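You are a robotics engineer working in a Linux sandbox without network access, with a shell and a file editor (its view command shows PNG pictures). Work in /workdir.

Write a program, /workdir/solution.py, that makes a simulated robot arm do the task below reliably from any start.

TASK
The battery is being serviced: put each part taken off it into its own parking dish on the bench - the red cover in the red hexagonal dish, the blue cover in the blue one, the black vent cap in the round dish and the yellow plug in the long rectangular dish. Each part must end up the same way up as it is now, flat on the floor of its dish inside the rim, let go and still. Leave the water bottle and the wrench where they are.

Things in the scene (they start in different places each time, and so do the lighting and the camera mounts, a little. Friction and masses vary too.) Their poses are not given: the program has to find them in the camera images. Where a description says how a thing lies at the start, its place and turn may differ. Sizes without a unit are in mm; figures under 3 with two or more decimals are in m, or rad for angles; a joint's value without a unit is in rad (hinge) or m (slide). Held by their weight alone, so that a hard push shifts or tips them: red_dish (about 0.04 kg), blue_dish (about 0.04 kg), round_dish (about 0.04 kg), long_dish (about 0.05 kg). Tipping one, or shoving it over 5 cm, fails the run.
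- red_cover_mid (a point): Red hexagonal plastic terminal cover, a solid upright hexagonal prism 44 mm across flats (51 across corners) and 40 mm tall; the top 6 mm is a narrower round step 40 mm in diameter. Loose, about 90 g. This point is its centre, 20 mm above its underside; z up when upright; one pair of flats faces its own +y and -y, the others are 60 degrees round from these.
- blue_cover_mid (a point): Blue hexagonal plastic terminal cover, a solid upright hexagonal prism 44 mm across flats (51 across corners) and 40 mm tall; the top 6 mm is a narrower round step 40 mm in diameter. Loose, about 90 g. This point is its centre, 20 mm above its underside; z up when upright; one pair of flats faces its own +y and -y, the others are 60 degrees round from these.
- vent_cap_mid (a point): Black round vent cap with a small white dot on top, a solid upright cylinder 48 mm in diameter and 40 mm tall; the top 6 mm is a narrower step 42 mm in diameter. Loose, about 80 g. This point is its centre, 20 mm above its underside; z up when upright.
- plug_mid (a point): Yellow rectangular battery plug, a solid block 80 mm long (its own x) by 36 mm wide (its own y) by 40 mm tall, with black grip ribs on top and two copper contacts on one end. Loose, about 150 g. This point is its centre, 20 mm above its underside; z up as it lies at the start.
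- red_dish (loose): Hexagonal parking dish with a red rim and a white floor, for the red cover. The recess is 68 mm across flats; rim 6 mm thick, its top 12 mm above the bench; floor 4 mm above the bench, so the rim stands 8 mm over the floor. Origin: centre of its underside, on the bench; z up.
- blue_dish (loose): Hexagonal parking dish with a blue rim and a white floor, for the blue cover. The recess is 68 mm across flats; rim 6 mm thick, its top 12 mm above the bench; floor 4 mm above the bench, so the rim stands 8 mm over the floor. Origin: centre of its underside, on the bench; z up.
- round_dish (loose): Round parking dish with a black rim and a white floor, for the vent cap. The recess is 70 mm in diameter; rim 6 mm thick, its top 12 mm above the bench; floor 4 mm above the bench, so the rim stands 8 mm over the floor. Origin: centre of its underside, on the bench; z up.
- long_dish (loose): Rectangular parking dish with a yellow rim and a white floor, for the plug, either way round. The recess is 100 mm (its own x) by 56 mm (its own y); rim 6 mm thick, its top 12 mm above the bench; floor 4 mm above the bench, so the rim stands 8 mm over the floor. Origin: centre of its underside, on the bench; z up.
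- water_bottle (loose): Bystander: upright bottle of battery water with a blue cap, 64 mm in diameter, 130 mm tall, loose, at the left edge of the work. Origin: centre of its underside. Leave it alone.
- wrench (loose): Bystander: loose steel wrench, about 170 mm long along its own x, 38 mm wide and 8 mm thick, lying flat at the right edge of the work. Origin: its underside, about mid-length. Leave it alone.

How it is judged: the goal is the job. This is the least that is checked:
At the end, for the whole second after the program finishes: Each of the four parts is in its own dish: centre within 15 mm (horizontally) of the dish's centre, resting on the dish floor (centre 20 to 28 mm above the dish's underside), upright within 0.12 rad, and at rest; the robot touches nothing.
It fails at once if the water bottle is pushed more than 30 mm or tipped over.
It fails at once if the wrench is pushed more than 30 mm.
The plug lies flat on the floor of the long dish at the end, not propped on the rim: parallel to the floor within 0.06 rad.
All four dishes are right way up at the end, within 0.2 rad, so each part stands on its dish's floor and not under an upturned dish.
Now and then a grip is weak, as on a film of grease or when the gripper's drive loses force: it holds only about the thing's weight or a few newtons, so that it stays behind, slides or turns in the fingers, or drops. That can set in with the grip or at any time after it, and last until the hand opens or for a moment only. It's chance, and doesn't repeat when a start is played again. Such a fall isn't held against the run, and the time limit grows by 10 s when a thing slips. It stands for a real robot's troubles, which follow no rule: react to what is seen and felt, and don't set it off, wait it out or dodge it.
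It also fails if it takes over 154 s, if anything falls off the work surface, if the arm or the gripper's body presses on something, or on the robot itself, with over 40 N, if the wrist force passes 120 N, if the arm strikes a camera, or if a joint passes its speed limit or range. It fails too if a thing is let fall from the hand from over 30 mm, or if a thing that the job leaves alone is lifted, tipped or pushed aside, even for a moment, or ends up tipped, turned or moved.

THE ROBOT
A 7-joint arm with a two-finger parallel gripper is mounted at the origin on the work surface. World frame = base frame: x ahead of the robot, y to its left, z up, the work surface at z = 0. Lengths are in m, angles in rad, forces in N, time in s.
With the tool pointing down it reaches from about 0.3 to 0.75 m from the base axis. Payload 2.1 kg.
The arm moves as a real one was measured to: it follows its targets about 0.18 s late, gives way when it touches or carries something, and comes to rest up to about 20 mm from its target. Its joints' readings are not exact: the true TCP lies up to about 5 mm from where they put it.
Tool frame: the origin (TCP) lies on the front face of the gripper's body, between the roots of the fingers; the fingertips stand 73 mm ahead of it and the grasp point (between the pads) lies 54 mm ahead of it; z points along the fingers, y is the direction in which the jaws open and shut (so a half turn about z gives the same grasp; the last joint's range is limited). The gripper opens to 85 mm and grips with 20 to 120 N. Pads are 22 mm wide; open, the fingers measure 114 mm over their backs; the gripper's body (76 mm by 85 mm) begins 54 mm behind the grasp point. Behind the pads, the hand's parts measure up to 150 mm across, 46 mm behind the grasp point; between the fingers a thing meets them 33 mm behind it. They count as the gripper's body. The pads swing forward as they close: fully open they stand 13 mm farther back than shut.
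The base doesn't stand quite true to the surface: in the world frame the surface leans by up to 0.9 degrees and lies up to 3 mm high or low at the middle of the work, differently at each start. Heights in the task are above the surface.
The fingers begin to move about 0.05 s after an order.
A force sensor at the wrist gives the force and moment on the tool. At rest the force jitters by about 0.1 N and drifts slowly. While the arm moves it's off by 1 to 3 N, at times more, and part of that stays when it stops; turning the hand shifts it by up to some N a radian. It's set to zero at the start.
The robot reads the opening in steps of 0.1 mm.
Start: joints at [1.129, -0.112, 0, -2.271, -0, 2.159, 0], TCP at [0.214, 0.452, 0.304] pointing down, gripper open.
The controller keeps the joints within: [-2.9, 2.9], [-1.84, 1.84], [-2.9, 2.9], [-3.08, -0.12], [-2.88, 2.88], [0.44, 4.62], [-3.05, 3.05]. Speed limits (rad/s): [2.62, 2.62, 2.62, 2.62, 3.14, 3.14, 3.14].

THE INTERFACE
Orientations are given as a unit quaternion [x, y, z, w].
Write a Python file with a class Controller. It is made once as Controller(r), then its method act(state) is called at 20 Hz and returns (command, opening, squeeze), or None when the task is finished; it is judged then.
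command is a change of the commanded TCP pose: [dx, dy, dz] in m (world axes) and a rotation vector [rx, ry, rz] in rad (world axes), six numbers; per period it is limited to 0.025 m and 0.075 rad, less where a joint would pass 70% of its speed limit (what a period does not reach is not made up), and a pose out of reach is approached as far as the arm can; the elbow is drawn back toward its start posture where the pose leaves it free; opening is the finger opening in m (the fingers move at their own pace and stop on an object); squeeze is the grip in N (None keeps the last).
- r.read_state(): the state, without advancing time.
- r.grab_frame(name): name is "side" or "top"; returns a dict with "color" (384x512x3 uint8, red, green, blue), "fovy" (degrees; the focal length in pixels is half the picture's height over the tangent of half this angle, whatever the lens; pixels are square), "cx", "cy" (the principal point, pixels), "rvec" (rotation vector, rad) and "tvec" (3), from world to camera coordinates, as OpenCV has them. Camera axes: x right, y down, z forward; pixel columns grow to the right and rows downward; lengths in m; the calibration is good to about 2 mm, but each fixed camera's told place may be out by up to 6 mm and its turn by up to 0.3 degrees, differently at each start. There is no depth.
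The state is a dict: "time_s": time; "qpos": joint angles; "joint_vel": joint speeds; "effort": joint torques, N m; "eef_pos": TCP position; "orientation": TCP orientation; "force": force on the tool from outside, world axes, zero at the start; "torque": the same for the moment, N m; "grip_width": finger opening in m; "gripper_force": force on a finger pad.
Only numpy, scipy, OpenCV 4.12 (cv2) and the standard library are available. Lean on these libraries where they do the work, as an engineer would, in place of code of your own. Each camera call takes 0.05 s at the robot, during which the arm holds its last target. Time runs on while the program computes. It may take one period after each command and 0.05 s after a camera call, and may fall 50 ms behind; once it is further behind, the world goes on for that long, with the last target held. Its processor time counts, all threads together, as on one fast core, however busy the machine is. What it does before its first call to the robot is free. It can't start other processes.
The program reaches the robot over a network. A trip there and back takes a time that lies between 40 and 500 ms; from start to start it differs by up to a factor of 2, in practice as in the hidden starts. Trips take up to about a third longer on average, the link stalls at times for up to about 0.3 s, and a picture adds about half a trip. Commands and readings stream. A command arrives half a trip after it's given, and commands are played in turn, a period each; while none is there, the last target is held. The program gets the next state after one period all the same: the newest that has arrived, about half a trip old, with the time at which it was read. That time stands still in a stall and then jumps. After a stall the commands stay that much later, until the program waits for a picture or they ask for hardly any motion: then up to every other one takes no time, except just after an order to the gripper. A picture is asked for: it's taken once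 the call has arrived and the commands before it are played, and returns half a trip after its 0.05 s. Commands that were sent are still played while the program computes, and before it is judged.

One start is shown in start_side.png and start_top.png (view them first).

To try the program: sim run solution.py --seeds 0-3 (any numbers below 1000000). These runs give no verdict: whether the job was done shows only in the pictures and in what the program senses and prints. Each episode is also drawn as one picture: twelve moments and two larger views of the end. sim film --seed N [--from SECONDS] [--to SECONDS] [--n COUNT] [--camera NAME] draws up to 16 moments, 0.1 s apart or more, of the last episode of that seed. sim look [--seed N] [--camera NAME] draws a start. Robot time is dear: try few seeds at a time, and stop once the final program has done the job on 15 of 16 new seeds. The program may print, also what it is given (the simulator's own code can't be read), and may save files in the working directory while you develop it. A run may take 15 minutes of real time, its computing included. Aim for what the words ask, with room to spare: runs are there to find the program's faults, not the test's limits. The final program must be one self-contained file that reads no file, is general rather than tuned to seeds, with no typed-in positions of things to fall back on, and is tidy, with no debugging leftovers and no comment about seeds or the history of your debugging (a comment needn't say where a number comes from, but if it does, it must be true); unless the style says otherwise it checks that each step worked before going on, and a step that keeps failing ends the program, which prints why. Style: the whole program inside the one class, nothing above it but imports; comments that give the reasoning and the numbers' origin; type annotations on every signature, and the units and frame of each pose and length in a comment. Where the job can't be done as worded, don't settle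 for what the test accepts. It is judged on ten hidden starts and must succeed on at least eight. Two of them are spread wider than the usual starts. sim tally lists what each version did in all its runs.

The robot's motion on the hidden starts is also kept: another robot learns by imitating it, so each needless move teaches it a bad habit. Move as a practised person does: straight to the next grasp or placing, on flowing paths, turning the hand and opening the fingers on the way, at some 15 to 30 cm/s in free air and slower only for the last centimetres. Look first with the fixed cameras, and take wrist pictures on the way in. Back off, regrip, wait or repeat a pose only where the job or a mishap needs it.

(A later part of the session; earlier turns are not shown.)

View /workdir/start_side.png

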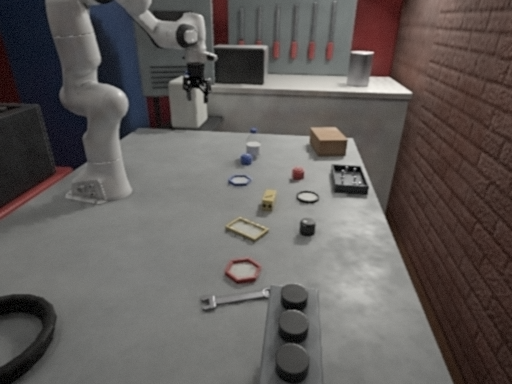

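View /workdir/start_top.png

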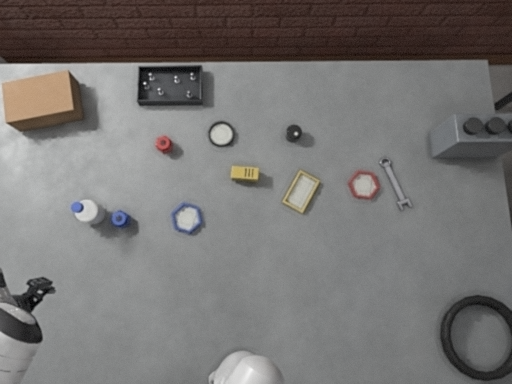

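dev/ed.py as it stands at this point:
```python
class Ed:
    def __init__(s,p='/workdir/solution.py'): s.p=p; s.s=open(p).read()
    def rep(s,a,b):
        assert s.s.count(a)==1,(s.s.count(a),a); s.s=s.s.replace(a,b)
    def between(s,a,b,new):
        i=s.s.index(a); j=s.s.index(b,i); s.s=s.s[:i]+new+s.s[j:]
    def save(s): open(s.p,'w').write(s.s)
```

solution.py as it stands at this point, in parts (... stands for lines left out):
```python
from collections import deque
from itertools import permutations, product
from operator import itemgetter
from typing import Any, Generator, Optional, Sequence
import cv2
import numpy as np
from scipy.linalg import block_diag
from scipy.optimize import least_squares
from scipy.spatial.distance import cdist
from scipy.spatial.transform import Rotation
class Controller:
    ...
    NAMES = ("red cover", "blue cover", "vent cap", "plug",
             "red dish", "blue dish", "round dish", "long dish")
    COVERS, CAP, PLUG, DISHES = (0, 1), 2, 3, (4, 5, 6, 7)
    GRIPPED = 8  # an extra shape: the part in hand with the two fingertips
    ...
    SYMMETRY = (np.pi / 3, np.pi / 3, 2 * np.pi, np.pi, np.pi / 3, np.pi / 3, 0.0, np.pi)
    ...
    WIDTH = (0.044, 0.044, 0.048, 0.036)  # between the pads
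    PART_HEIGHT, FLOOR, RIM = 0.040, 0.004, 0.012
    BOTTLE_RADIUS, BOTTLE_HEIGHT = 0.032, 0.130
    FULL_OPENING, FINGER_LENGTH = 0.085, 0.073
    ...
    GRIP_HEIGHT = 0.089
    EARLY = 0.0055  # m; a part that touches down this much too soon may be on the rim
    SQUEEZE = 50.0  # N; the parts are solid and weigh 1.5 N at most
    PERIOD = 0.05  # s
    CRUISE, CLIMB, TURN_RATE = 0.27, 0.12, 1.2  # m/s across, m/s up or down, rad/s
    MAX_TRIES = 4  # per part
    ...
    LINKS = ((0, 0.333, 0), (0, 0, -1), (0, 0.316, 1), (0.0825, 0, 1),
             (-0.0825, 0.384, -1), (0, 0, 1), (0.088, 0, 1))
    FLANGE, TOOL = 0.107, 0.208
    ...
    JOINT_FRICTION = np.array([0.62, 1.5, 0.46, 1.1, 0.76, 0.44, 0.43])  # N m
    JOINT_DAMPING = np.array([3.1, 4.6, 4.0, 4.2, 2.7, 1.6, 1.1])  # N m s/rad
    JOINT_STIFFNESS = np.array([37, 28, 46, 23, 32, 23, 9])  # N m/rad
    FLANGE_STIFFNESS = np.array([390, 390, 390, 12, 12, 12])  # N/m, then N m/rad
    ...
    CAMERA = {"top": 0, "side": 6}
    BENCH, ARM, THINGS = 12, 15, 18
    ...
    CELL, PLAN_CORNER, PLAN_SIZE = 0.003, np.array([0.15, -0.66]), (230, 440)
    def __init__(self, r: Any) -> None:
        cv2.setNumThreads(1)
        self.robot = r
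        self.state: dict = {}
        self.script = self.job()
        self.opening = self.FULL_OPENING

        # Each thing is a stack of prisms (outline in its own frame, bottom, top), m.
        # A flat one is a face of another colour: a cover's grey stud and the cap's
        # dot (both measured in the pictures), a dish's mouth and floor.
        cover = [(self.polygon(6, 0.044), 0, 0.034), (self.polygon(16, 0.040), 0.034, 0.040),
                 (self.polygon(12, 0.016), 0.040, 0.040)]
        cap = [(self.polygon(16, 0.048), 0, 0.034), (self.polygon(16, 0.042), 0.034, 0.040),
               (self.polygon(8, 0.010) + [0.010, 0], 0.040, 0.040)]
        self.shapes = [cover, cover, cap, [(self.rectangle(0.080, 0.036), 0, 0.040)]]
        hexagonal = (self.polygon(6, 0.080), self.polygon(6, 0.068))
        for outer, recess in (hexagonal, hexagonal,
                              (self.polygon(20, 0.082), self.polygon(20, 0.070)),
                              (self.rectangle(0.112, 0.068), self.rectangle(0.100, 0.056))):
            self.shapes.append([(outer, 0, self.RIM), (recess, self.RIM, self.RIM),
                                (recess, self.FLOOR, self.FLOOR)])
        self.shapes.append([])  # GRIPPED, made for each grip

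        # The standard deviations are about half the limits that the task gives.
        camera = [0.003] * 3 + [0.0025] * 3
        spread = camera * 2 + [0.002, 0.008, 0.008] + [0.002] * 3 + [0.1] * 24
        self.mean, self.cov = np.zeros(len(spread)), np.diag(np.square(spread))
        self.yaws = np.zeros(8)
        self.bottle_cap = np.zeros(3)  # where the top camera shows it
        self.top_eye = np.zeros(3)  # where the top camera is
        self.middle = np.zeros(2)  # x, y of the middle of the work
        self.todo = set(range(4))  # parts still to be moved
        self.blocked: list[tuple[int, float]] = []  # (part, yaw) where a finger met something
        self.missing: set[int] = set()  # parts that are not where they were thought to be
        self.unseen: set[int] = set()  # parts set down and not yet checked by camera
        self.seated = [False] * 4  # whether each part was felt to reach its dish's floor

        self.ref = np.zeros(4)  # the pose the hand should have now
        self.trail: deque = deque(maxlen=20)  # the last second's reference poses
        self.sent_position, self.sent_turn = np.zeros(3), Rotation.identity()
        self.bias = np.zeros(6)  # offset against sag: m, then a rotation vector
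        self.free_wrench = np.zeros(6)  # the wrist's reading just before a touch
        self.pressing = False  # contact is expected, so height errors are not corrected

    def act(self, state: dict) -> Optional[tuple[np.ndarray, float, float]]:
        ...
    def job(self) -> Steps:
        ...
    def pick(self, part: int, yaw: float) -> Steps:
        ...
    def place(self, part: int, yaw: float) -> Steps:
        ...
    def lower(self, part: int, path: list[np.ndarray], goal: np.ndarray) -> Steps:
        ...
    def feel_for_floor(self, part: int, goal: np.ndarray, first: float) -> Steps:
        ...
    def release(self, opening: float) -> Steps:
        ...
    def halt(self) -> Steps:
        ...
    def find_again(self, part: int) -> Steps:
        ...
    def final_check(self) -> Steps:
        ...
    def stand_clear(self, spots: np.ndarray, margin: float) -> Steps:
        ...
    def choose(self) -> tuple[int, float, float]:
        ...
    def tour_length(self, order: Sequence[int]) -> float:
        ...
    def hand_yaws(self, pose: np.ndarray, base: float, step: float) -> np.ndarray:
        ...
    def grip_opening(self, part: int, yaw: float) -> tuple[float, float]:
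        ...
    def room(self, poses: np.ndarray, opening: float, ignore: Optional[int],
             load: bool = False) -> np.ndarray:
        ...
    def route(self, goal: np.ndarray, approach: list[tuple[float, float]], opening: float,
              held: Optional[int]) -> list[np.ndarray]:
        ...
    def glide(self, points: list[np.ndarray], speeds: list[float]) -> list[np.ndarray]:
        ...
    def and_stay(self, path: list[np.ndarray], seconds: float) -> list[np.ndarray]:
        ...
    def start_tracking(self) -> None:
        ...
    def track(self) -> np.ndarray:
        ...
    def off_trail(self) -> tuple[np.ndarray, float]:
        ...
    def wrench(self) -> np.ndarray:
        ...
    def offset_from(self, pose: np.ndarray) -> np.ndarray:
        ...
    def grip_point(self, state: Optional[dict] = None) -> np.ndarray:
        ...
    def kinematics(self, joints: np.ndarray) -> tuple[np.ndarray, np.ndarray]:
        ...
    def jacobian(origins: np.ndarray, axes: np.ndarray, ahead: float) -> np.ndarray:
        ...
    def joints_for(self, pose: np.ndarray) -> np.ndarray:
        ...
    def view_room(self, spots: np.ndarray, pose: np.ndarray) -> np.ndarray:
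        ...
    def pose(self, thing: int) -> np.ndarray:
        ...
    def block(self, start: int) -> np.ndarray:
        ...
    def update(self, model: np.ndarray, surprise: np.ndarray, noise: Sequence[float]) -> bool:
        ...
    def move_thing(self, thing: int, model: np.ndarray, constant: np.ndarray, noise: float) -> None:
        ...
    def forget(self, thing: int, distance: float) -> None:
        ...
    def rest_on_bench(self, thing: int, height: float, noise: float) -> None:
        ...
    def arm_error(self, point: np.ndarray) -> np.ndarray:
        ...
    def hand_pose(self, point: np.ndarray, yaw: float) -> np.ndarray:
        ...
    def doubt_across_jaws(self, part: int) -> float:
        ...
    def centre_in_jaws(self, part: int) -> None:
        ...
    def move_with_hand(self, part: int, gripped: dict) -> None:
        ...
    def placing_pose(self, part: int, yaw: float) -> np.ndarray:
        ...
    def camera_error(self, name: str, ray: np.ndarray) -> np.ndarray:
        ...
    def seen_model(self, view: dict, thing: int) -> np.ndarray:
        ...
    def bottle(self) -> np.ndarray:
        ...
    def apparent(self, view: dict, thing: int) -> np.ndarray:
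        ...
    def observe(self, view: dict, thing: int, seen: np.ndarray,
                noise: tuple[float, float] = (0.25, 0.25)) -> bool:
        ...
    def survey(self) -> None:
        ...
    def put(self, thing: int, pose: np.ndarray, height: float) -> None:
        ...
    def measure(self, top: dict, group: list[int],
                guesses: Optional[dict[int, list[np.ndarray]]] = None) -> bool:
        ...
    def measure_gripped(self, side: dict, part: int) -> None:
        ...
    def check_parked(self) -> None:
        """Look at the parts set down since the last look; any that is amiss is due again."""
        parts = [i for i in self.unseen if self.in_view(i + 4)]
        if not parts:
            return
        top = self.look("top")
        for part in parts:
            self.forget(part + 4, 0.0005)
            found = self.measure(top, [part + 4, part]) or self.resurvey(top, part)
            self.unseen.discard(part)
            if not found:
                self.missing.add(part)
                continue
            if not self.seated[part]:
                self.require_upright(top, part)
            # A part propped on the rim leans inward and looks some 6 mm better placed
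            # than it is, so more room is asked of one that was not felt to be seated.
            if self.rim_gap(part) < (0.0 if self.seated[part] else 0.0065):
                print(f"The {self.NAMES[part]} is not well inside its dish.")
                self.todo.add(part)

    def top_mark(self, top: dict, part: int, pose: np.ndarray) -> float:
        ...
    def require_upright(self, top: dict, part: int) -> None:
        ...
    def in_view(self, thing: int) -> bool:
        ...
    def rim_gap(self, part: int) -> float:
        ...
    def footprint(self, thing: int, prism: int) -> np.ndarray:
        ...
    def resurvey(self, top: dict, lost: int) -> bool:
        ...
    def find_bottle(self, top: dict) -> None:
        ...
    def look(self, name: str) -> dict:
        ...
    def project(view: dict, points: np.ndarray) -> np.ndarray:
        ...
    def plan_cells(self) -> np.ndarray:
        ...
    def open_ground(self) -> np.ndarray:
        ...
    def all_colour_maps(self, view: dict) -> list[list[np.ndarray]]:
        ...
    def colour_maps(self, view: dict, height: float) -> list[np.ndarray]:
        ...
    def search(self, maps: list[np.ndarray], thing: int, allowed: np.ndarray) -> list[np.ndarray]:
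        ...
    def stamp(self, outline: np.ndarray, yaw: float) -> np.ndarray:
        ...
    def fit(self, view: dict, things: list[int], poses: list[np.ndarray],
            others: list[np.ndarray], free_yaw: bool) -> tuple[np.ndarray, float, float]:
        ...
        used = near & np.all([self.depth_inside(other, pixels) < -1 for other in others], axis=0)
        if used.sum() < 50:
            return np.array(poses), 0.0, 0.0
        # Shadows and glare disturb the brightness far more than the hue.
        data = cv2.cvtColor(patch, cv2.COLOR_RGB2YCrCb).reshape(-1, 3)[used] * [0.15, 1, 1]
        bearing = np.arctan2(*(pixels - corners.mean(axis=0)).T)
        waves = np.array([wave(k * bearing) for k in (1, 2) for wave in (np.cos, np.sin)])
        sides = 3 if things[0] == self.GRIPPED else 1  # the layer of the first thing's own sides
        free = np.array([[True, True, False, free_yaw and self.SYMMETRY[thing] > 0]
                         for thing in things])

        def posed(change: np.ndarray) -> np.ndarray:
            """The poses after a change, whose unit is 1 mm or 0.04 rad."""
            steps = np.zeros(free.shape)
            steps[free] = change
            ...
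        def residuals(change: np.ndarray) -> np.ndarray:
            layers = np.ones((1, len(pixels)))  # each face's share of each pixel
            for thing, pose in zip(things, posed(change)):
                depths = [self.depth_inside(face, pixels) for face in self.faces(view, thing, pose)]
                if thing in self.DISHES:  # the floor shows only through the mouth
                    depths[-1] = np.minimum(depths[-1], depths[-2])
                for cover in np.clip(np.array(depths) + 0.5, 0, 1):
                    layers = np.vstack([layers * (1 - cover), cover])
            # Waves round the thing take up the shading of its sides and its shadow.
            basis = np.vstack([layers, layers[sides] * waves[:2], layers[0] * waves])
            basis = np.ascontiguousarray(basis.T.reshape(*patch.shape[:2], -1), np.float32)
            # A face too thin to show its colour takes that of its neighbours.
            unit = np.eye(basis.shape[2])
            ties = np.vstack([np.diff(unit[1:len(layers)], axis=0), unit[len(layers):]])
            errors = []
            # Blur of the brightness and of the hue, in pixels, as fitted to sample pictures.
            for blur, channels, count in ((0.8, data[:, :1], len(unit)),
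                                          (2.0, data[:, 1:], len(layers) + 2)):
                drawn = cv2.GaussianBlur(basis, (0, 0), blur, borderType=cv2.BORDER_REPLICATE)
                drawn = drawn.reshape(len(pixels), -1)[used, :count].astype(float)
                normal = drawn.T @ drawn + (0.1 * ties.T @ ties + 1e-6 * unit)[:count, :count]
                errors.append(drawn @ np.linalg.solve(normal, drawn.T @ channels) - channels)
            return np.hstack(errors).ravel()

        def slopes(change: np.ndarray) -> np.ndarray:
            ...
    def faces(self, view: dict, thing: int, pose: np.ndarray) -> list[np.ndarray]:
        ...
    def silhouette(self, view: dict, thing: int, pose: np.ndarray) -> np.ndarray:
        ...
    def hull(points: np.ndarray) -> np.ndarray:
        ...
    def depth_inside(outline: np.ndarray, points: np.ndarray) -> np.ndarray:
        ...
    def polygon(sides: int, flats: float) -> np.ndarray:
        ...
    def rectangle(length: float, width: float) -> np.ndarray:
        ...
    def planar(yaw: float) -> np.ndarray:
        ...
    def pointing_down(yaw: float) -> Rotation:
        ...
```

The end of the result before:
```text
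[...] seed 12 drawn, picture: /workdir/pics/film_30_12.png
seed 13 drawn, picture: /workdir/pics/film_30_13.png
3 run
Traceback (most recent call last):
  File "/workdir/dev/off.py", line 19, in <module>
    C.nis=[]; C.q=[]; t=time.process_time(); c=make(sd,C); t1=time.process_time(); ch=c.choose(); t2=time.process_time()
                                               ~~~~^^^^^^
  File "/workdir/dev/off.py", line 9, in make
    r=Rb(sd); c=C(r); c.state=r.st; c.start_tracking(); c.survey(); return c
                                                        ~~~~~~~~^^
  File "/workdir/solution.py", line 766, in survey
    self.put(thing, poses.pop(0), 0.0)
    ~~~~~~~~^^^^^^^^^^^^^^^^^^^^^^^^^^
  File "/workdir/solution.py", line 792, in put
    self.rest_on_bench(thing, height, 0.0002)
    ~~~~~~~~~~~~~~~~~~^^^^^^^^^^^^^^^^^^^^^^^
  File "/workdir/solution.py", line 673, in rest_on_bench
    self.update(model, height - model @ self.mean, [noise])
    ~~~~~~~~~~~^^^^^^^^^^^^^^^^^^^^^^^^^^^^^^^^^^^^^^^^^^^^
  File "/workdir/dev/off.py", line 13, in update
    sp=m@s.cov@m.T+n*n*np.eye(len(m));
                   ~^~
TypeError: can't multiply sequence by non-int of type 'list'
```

```bash
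cd /workdir/dev; cat > cd.py <<'E'
import sys,pickle,cv2,numpy as np
sys.path.insert(0,'/workdir')
from solution import Controller
tiles=[]
for a in sys.argv[1:]:
    n,i=a.split(':'); i=int(i); log,pics=pickle.load(open(f'l_{n}.pkl','rb'))
    c=Controller(None); t,top,mean,yaws,ref,st=pics[-1]; top=dict(top,image=top['image'].astype(np.float32)); c.mean,c.yaws=mean,yaws; c.seated=[True]*4
    ps=[c.apparent(top,i+4),c.apparent(top,i)]
    u=c.project(top,ps[0][:3]+[0,0,.02]); x0,y0=(u-25).astype(int); im=top['image'][y0:y0+50,x0:x0+50].astype(np.uint8)
    im=cv2.resize(im,None,fx=9,fy=9,interpolation=cv2.INTER_CUBIC); im=((im/255.)**.7*255).astype(np.uint8); raw=im.copy()
    for k,p in zip((i+4,i),ps):
        for f in c.faces(top,k,p): cv2.polylines(im,[((f-[x0,y0]+.5)*9-.5).round().astype(np.int32)],True,(0,255,0) if k<4 else (255,0,0),1)
    tiles.append(np.vstack([raw,im]))
cv2.imwrite('m.png',np.hstack(tiles)[...,::-1])
E
python3 cd.py 02011f:2 9579d6:2 8d6e31:1
```

View /workdir/dev/m.png

View /workdir/pics/film_30_12.png

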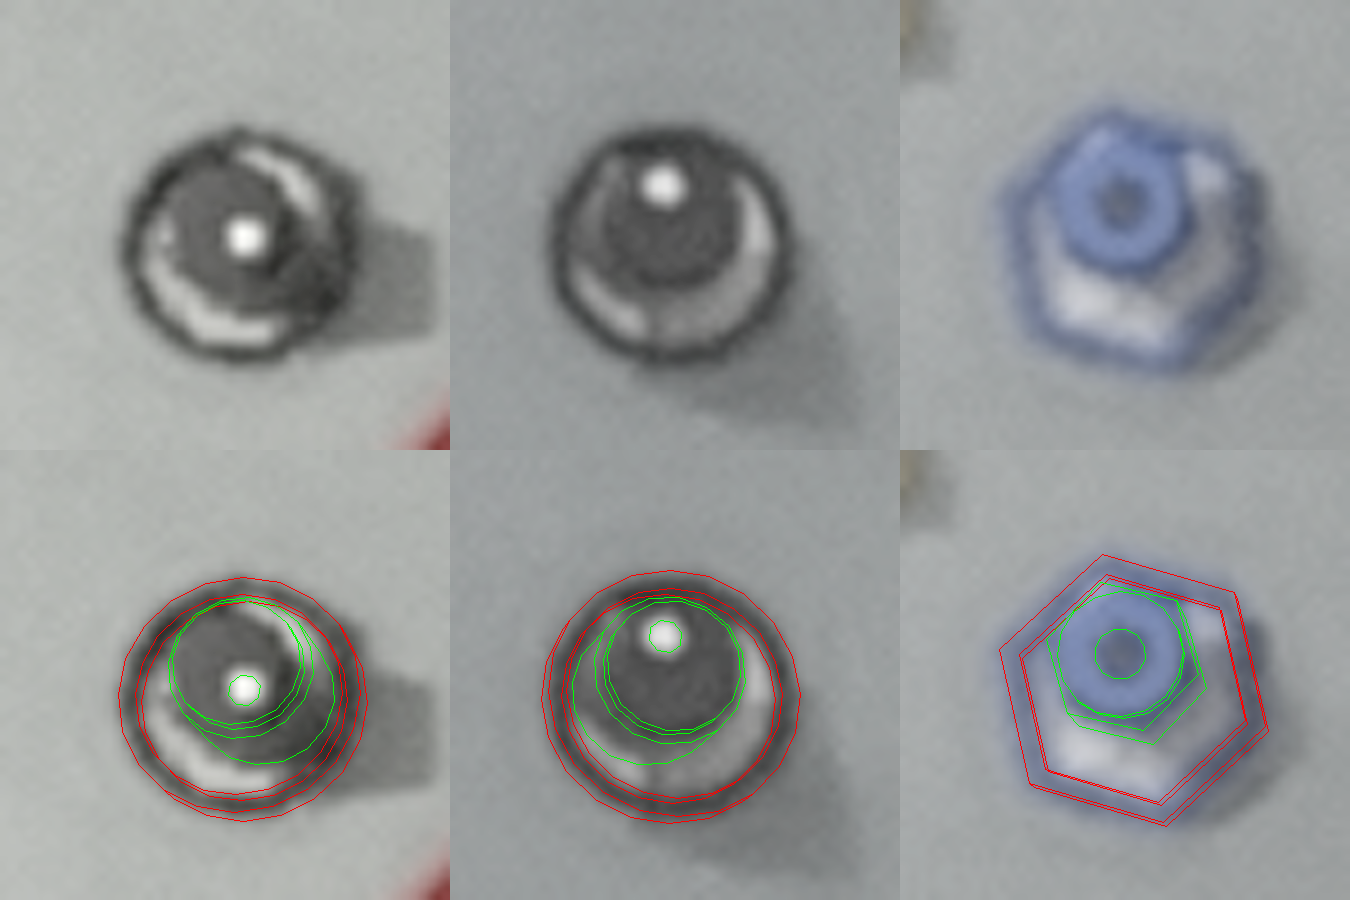

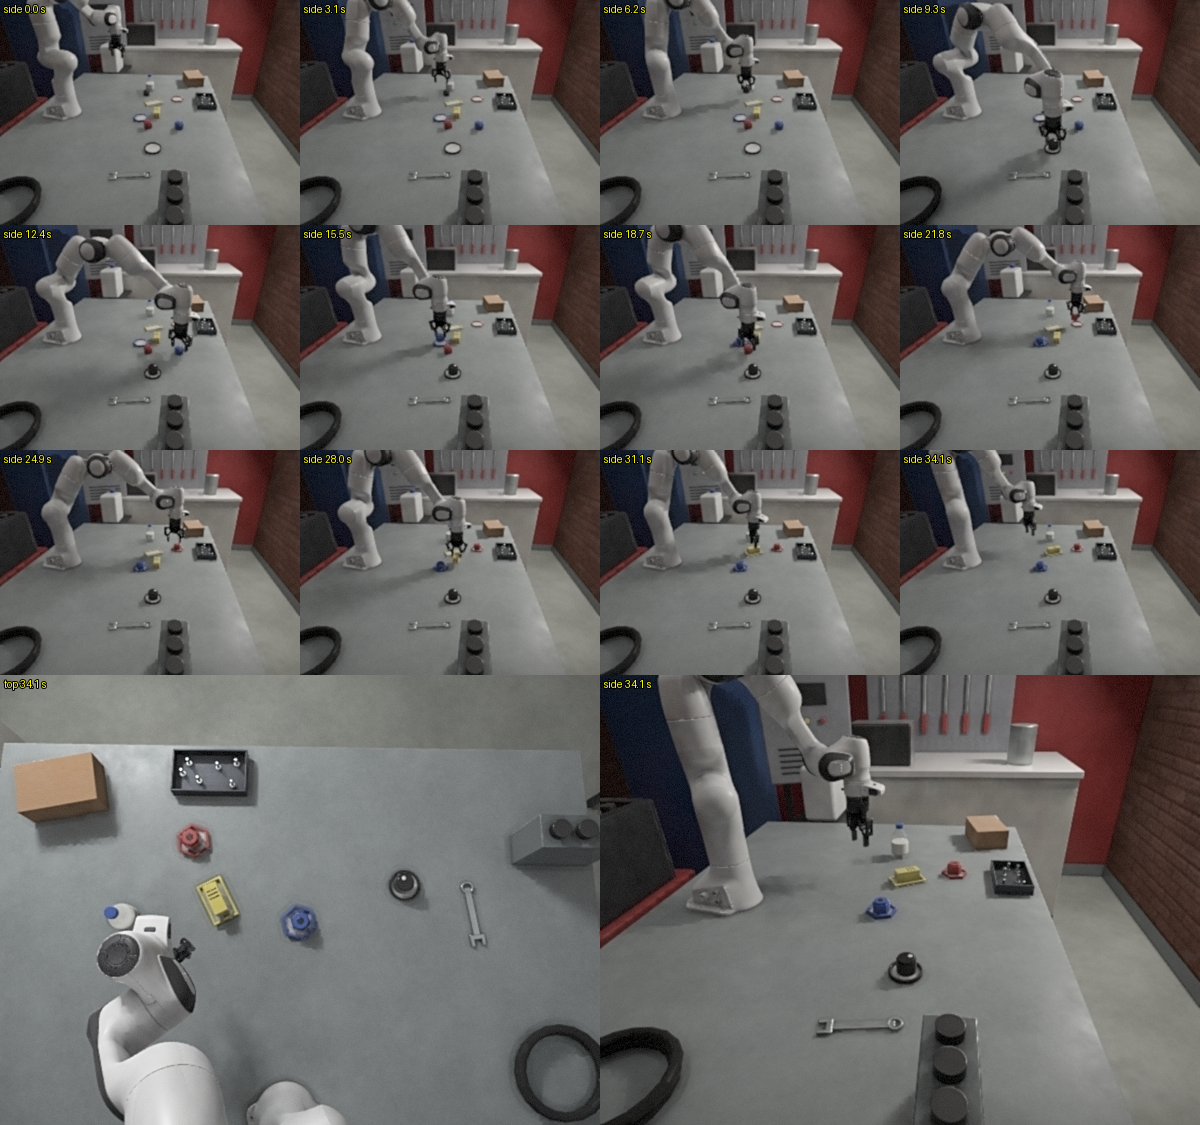

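```bash
cd /workdir/dev; ls l_*.pkl | wc -l; cat > cv.py <<'E'
import sys,pickle,cv2,glob,os,numpy as np
sys.path.insert(0,'/workdir')
src=open('/workdir/solution.py').read()
def var(*reps):
    s=src
    for a,b in reps:
        assert a in s,a; s=s.replace(a,b)
    g={}; exec(s,g); return g['Controller']
V=[var(),var(("0.1 * ties.T @ ties","3 * ties.T @ ties")),
 var(("cap = [(self.polygon(16, 0.048), 0, 0.034), (self.polygon(16, 0.042), 0.034, 0.040),","cap = [(self.polygon(16, 0.048), 0, 0.037), (self.polygon(8, 0.010) + [0.010, 0], 0.040, 0.040),"))]
cols=[]
for f in sorted(glob.glob('l_*.pkl'),key=os.path.getmtime)[-12:]:
    log,pics=pickle.load(open(f,'rb')); t,top,mean,yaws,ref,st=pics[-1]
    if top['name']!='top' or len(mean)!=42: continue
    top=dict(top,image=top['image'].astype(np.float32)); col=[]; o=[]
    for C in V:
        c=C(None); c.mean,c.yaws=mean,yaws
        ps=[c.apparent(top,6),c.apparent(top,2)]
        if np.linalg.norm(ps[0][:2]-ps[1][:2])>.02: break
        fits=[c.fit(top,[6,2],[ps[0],np.r_[ps[0][:2],ps[1][2],y]],[],True) for y in np.arange(0,6.28,.785)]
        P,q,_=max(fits,key=lambda f:f[1]); o.append('%.2f %s'%(q,np.round((P[1]-P[0])[:2]*1e3,1)))
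        u=c.project(top,ps[0][:3]+[0,0,.02]); x0,y0=(u-18).astype(int); im=top['image'][y0:y0+36,x0:x0+36].astype(np.uint8)
        im=cv2.resize(im,None,fx=6,fy=6,interpolation=cv2.INTER_CUBIC); im=((im/255.)**.7*255).astype(np.uint8)
        c0=V[0](None); F=c0.faces(top,2,P[1])
        for g in (F[0],F[3]):
            for q in ((g-[x0,y0]+.5)*6-.5).round().astype(int): cv2.circle(im,tuple(map(int,q)),1,(0,255,0),-1)
        col.append(im)
    else: cols.append(np.vstack(col)); print(f,o)
cv2.imwrite('m.png',np.hstack(cols[-9:])[...,::-1])
E
OMP_NUM_THREADS=1 python3 cv.py
```

View /workdir/dev/m.png

```text
14
Traceback (most recent call last):
  File "/workdir/dev/cv.py", line 13, in <module>
    log,pics=pickle.load(open(f,'rb')); t,top,mean,yaws,ref,st=pics[-1]
                                        ^^^^^^^^^^^^^^^^^^^^^^
ValueError: not enough values to unpack (expected 6, got 4)
```

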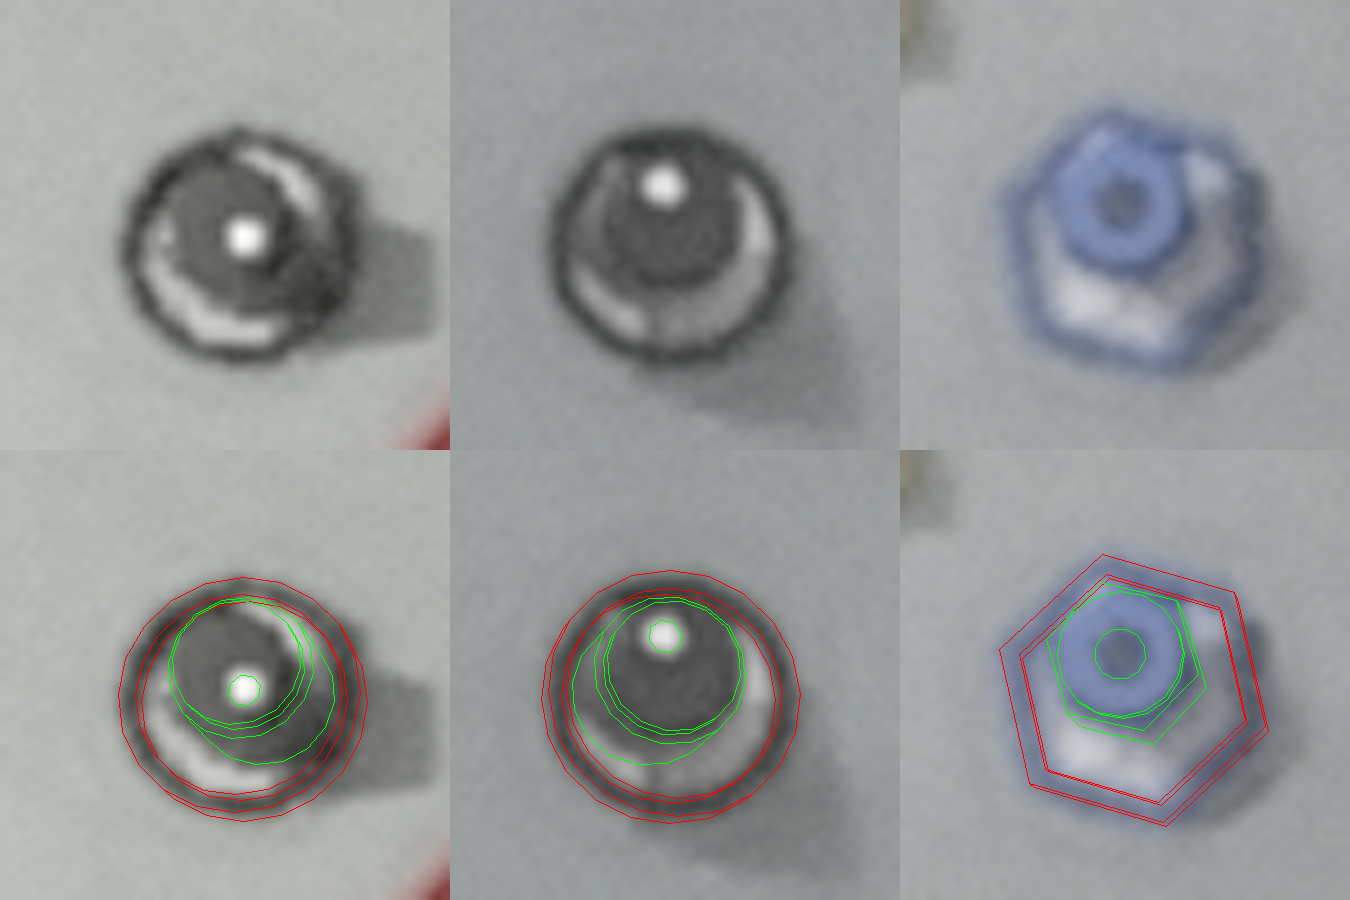

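```bash
cd /workdir/dev; sed -i 's/t,top,mean,yaws,ref,st=pics\[-1\]/t,top,mean,yaws=pics[-1][:4]/' cv.py; OMP_NUM_THREADS=1 python3 cv.py
```

View /workdir/dev/m.png

```text
l_147d16.pkl ['0.62 [ 3.7 -2.2]', '0.55 [ 4.  -2.5]', '0.61 [ 3.6 -3.4]']
l_75a7d1.pkl ['0.60 [-0.4 -2.4]', '0.52 [ 1.2 -2.2]', '0.59 [ 0.2 -2.3]']
l_e5ae52.pkl ['0.41 [2.9 1. ]', '0.51 [22.4  3.6]', '0.40 [0.8 0.1]']
l_dca818.pkl ['0.63 [6.8 3.4]', '0.57 [6.  3.8]', '0.63 [6.5 3.4]']
l_83a89b.pkl ['0.70 [-1.1 -5.2]', '0.64 [-0.7 -5.1]', '0.70 [-1.4 -5.2]']
l_adaa32.pkl ['0.57 [ 0.5 -1.1]', '0.50 [ 1.  -1.5]', '0.54 [ 1.2 -2.2]']
l_9d27b1.pkl ['0.73 [3.4 2.3]', '0.66 [4.2 2.1]', '0.73 [3.2 2.3]']
l_d98e53.pkl ['0.71 [-1.6  0.3]', '0.67 [-1.6  0.2]', '0.71 [-1.7  0.4]']
l_8d6e31.pkl ['0.69 [ 4.6 -1.5]', '0.64 [ 4.4 -1.6]', '0.68 [ 4.7 -1.5]']
l_02011f.pkl ['0.64 [-0.6 -4.3]', '0.58 [-0.5 -5.4]', '0.63 [ 1.6 -6.5]']
l_9579d6.pkl ['0.71 [2.5 7.6]', '0.67 [2.8 8.6]', '0.70 [2.4 7.6]']
```

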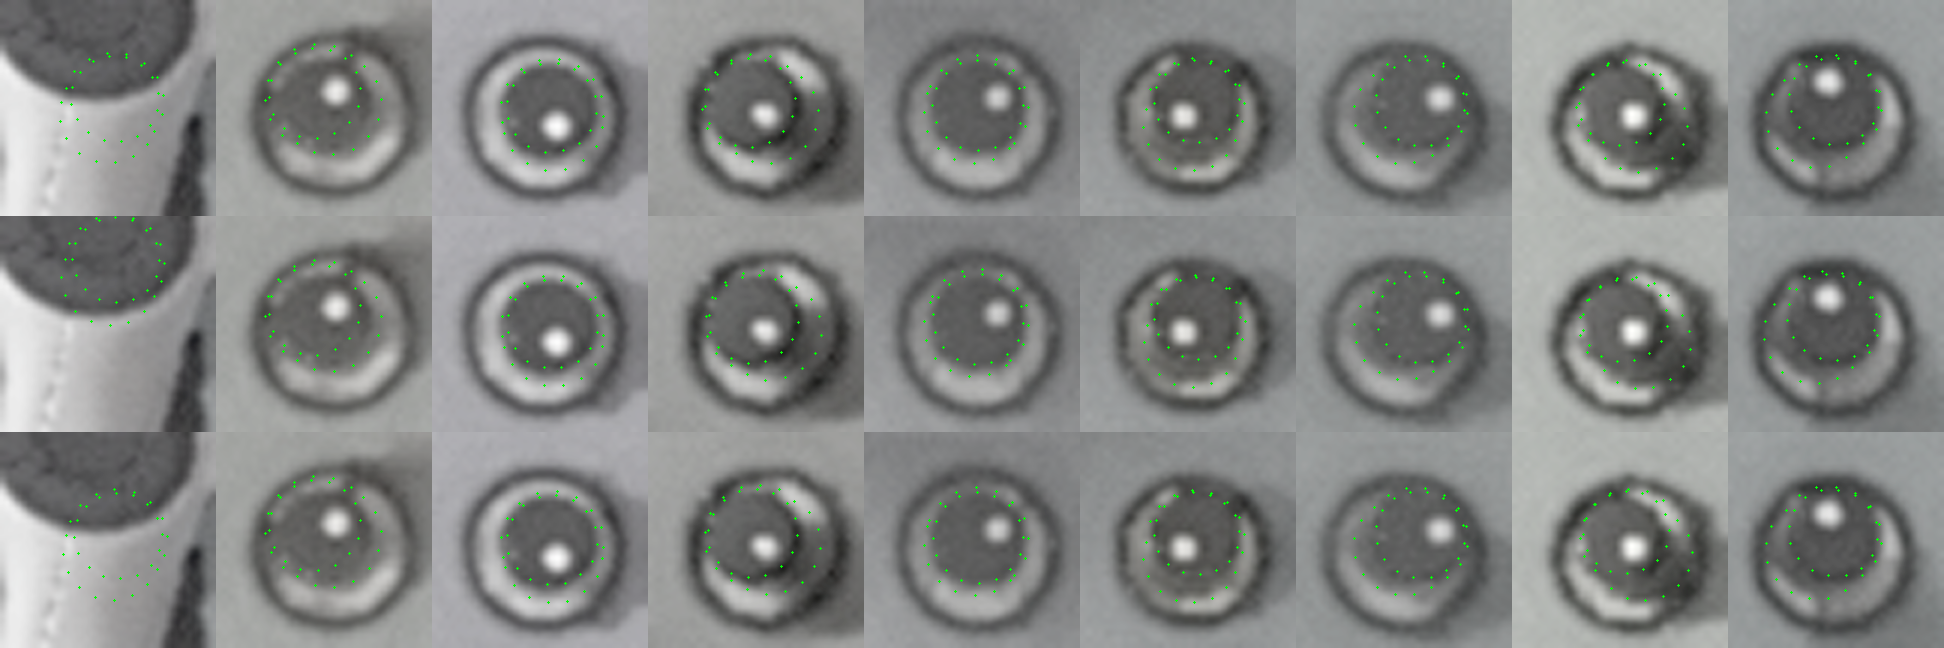

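```bash
cd /workdir/dev; cp ../solution.py v_before_floor.py; python3 - <<'E'
s=open('cv.py').read()
i=s.index('V=['); j=s.index('cols=[]')
s=s[:i]+'''A=("basis = np.vstack([layers, layers[sides] * waves[:2], layers[0] * waves])",)
V=[var(),var((A[0],"basis = np.vstack([layers, layers[5] * waves[:2], layers[0] * waves, layers[4] * waves])")),
 var((A[0],"basis = np.vstack([layers, layers[5] * waves[:2], layers[0] * waves, (layers[4]+layers[3]) * waves])"),("0.1 * ties.T @ ties","0.3 * ties.T @ ties"))]
'''+s[j:]
open('cv.py','w').write(s)
E
OMP_NUM_THREADS=1 python3 cv.py
```

View /workdir/dev/m.png

```text
l_147d16.pkl ['0.62 [ 3.7 -2.2]', '0.73 [ 3.1 -0.5]', '0.72 [ 3.  -0.4]']
l_75a7d1.pkl ['0.60 [-0.4 -2.4]', '0.72 [ 2.6 -0.6]', '0.71 [ 2.9 -0.5]']
l_e5ae52.pkl ['0.41 [2.9 1. ]', '0.49 [-0.8 -4. ]', '0.51 [ 2.  -6.2]']
l_dca818.pkl ['0.63 [6.8 3.4]', '0.67 [0.2 2.2]', '0.68 [0.4 2.3]']
l_83a89b.pkl ['0.70 [-1.1 -5.2]', '0.76 [-1.1 -1.6]', '0.75 [-1.  -1.7]']
l_adaa32.pkl ['0.57 [ 0.5 -1.1]', '0.71 [1.6 1.6]', '0.70 [1.8 2.1]']
l_9d27b1.pkl ['0.73 [3.4 2.3]', '0.76 [2.6 2.4]', '0.75 [2.1 2. ]']
l_d98e53.pkl ['0.71 [-1.6  0.3]', '0.73 [-1.6  0.9]', '0.73 [-1.1  1.1]']
l_8d6e31.pkl ['0.69 [ 4.6 -1.5]', '0.75 [5.6 0.3]', '0.74 [5.6 0.3]']
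l_02011f.pkl ['0.64 [-0.6 -4.3]', '0.73 [-0.4 -1.5]', '0.73 [-0.3 -1.4]']
l_9579d6.pkl ['0.71 [2.5 7.6]', '0.75 [3.3 5.7]', '0.75 [3.5 5.7]']
```

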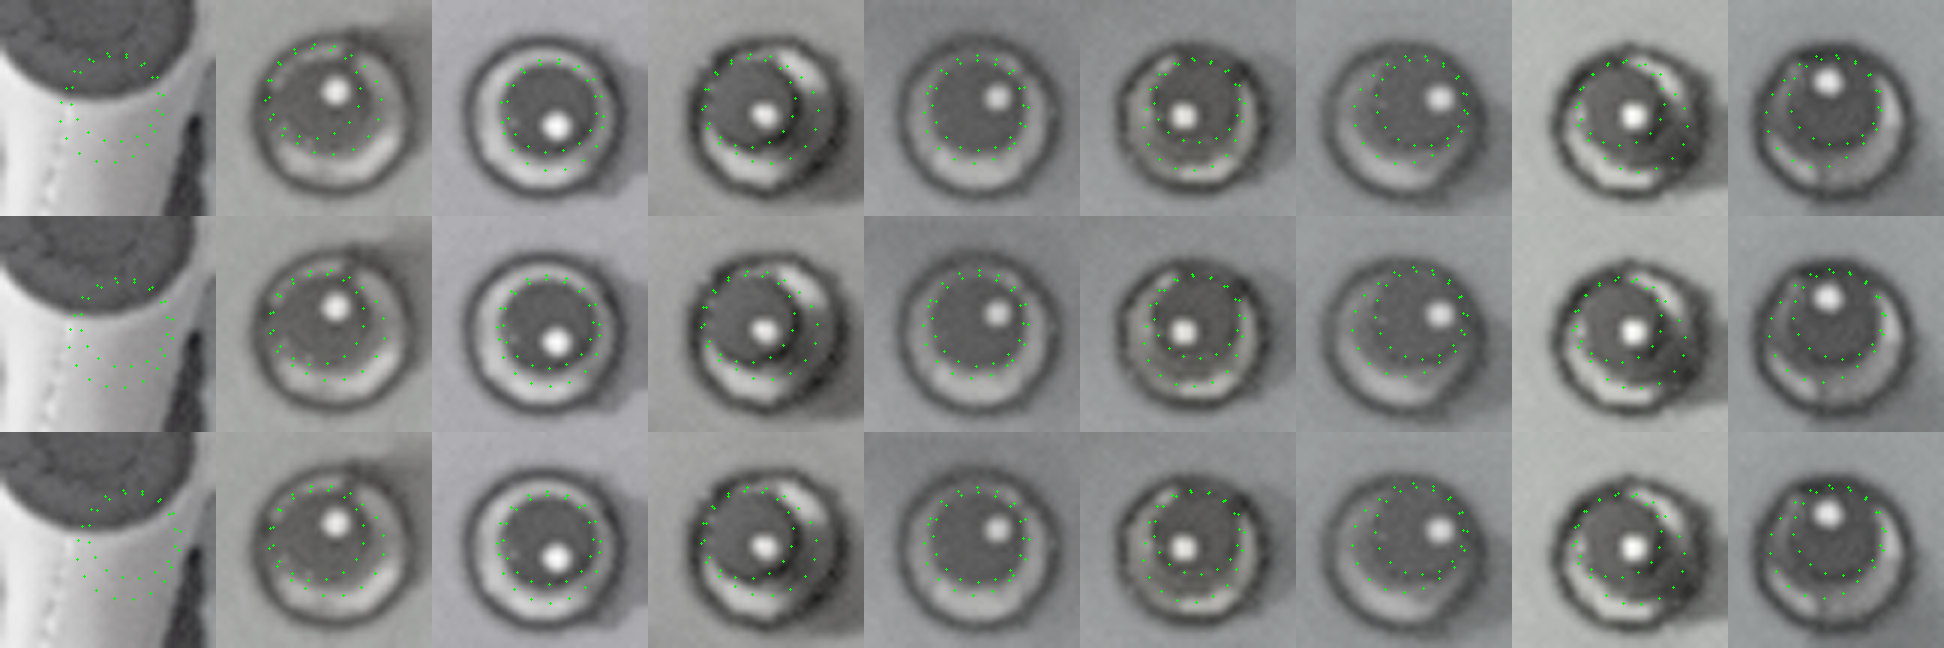

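```bash
cd /workdir/dev; cat > e24.py <<'E'
from ed import Ed
e=Ed()
e.rep('''        sides = 3 if things[0] == self.GRIPPED else 1  # the layer of the first thing's own sides
''','''        # The layers come in drawing order: the bench, four for each dish (the floor last),
        # two for a far finger, then the last thing's own sides.
        sides = 1 + 4 * (len(things) - 1) + 2 * (things[0] == self.GRIPPED)
        grounds = range(0, sides, 4) if len(things) > 1 else [0]
''')
e.rep('''            # Waves round the thing take up the shading of its sides and its shadow.
            basis = np.vstack([layers, layers[sides] * waves[:2], layers[0] * waves])
''','''            # Waves round the thing take up the shading of its sides and its shadow.
            basis = np.vstack([layers, layers[sides] * waves[:2]] + [layers[i] * waves for i in grounds])
''')
e.rep("range(0, sides, 4) if len(things) > 1 else [0]","range(0, 4 * len(things), 4)  # what its shadow falls on")
e.between("            found = self.measure(top, [part + 4, part])","            # A part propped",'''            found = self.measure(top, [part + 4, part]) and self.upright(top, part)
            if not found and not self.resurvey(top, part):
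                self.missing.add(part)
            self.unseen.discard(part)
''' + '''            XX
''')
e.save()
E
python3 - <<'E'
s=open('/workdir/dev/e24.py').read()
i=s.index('e.between("            found'); j=s.index('e.save()')
s=s[:i]+'''e.between("            found = self.measure(top, [part + 4, part])","            # A part propped",\'\'\'            found = ((self.measure(top, [part + 4, part]) and self.upright(top, part))
                     or self.resurvey(top, part))
            self.unseen.discard(part)
            if not found:
                self.missing.add(part)
                continue
            self.require_upright(top, part)
\'\'\')
e.between("    def require_upright","            raise RuntimeError(f\\"the {self.NAMES[part]} has fallen",\'\'\'    def upright(self, top: dict, part: int) -> bool:
        """Whether a part shows its top where it is thought to be."""
        # Upright parts measured 0.16 or more, the cap 0.49; the limits lie a good way below.
        return self.top_mark(top, part, self.apparent(top, part)) > (0.3 if part == self.CAP else 0.1)

    def require_upright(self, top: dict, part: int) -> None:
        if not self.upright(top, part):
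\'\'\')
e.rep("""            if not self.observe(top, thing, pose):  # it has been moved
                self.put(thing, pose, self.FLOOR * (thing + 4 in group))
                self.observe(top, thing, pose)
""","""            noise = (0.5, 0.5) if thing == self.CAP else (0.25, 0.25)  # black is close to shadow
            if not self.observe(top, thing, pose, noise):  # it has been moved
                self.put(thing, pose, self.FLOOR * (thing + 4 in group))
                self.observe(top, thing, pose, noise)
""")
e.rep("""    def observe(self, view: dict, thing: int, seen: np.ndarray,
                noise: tuple[float, float] = (0.25, 0.25)) -> bool:""","""    def observe(self, view: dict, thing: int, seen: np.ndarray, noise: tuple[float, float]) -> bool:""")
e.rep("self.observe(side, thing, seen)","self.observe(side, thing, seen, self.pixel_noise(thing))")
e.rep("""            noise = (0.5, 0.5) if thing == self.CAP else (0.25, 0.25)  # black is close to shadow
""","""            noise = self.pixel_noise(thing)
""")
e.rep("""    def observe(self""","""    def pixel_noise(self, thing: int) -> tuple[float, float]:
        \\"\\"\\"How good a fit is, in pixels across and down; the cap is hard to tell from its shadow.\\"\\"\\"
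        return (0.5, 0.5) if thing == self.CAP else (0.25, 0.25)

    def observe(self""")
'''+s[j:]
open('/workdir/dev/e24.py','w').write(s)
E
python3 e24.py; diff v_before_floor.py ../solution.py
cat > cv2.txt <<'E'
E
rm cv2.txt; cat > pk.py <<'E'
import sys,pickle,glob,os,time,numpy as np
sys.path.insert(0,'/workdir')
from solution import Controller as N
from v_before_floor import Controller as O
for f in sorted(glob.glob('l_*.pkl'),key=os.path.getmtime)[-9:]:
    log,pics=pickle.load(open(f,'rb')); t,top,mean,yaws=pics[-1][:4]; top=dict(top,image=top['image'].astype(np.float32)); o=[]
    for i in (0,1,3):
      for C in (O,N):
        c=C(None); c.mean,c.yaws=mean,yaws; ps=[c.apparent(top,i+4),c.apparent(top,i)]
        P,q,_=c.fit(top,[i+4,i],ps,[],True); o.append('%.2f %5.1f %5.1f'%(q,*((P[1]-P[0])[:2]*1e3)))
      o.append('|')
    print(*o)
E
OMP_NUM_THREADS=1 python3 pk.py; cat drop.py
```

```text
741,742c741,745
<     def observe(self, view: dict, thing: int, seen: np.ndarray,
<                 noise: tuple[float, float] = (0.25, 0.25)) -> bool:
---
>     def pixel_noise(self, thing: int) -> tuple[float, float]:
>         """How good a fit is, in pixels across and down; the cap is hard to tell from its shadow."""
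>         return (0.5, 0.5) if thing == self.CAP else (0.25, 0.25)
> 
>     def observe(self, view: dict, thing: int, seen: np.ndarray, noise: tuple[float, float]) -> bool:
786c789
<             self.observe(side, thing, seen)
---
>             self.observe(side, thing, seen, self.pixel_noise(thing))
819c822,823
<             if not self.observe(top, thing, pose):  # it has been moved
---
>             noise = self.pixel_noise(thing)
>             if not self.observe(top, thing, pose, noise):  # it has been moved
821c825
<                 self.observe(top, thing, pose)
---
>                 self.observe(top, thing, pose, noise)
855c859,860
<             found = self.measure(top, [part + 4, part]) or self.resurvey(top, part)
---
>             found = ((self.measure(top, [part + 4, part]) and self.upright(top, part))
>                      or self.resurvey(top, part))
860,861c865
<             if not self.seated[part]:
<                 self.require_upright(top, part)
---
>             self.require_upright(top, part)
883c887,888
<     def require_upright(self, top: dict, part: int) -> None:
---
>     def upright(self, top: dict, part: int) -> bool:
>         """Whether a part shows its top where it is thought to be."""
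885c890,893
<         if self.top_mark(top, part, self.apparent(top, part)) < (0.3 if part == self.CAP else 0.1):
---
>         return self.top_mark(top, part, self.apparent(top, part)) > (0.3 if part == self.CAP else 0.1)
> 
>     def require_upright(self, top: dict, part: int) -> None:
>         if not self.upright(top, part):
1075c1083,1086
<         sides = 3 if things[0] == self.GRIPPED else 1  # the layer of the first thing's own sides
---
>         # The layers come in drawing order: the bench, four for each dish (the floor last),
>         # two for a far finger, then the last thing's own sides.
>         sides = 1 + 4 * (len(things) - 1) + 2 * (things[0] == self.GRIPPED)
>         grounds = range(0, 4 * len(things), 4)  # what its shadow falls on
1094c1105
<             basis = np.vstack([layers, layers[sides] * waves[:2], layers[0] * waves])
---
>             basis = np.vstack([layers, layers[sides] * waves[:2]] + [layers[i] * waves for i in grounds])
0.72   2.6  -0.1 0.75   2.6  -0.5 | 0.73   0.1  -5.3 0.77   0.7  -4.1 | 0.78  -0.2   3.4 0.78  -1.5   2.7 |
0.75  -2.9   3.7 0.76  -2.7   2.7 | 0.72  -0.1   3.2 0.75  -0.1   2.5 | 0.76   1.7   2.3 0.76   2.6   2.0 |
0.78   1.8   0.3 0.80   1.5  -0.7 | 0.76   3.8   2.6 0.79   3.1   1.8 | 0.78   0.2  -1.8 0.76   0.4  -2.2 |
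0.14  -0.2  -4.9 0.20 -10.9   0.6 | 0.74  -3.1  -1.6 0.81  -1.9   0.8 | 0.73   2.6   2.4 0.71   3.8   2.3 |
0.79   0.8  -3.2 0.79   0.5  -3.1 | 0.74   3.9  -0.4 0.77   3.2  -1.7 | 0.50  -7.7  -0.3 0.50   8.2   9.3 |
0.72  -4.6   0.1 0.67  -3.3   0.0 | 0.71   3.0  -0.6 0.73   2.4  -0.9 | 0.73  -1.6  -3.9 0.74   4.2  -7.8 |
0.79   4.3   2.5 0.83   3.4   2.0 | 0.76   7.2   0.5 0.77   7.5   0.6 | 0.80  -3.2   2.6 0.78  -2.7   2.0 |
0.77  -3.4   3.7 0.81  -3.1   4.1 | 0.76  -1.1  -0.7 0.76  -0.8  -1.3 | 0.77  -0.9   3.8 0.78  -1.7   4.0 |
0.78   0.0   3.0 0.81   0.2   3.7 | 0.76   1.3  -3.0 0.77   1.3  -2.6 | 0.78   0.6   0.3 0.78   0.4   0.4 |

Base2=Controller
class Controller(Base2):
    """drops each part once, at some point of the carry"""
    dropped=(); cnt=None
    def lower(s,p,path,goal):
        if p not in s.dropped:
            s.dropped+=(p,); rng=np.random.default_rng(int(goal[0]*1e6)); s.cnt=int(rng.uniform(5,len(path)-12)); s.p('will drop',s.NAMES[p],s.cnt,len(path))
        return (yield from super().lower(p,path,goal))
    def act(s,st):
        o=super().act(st)
        if o is not None and s.cnt is not None:
            s.cnt-=1
            if s.cnt<0 and s.opening==0: o=(o[0],s.WIDTH[s.dropped[-1]]+.006,o[2])
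            if s.cnt<-4: s.cnt=None
        return o
```

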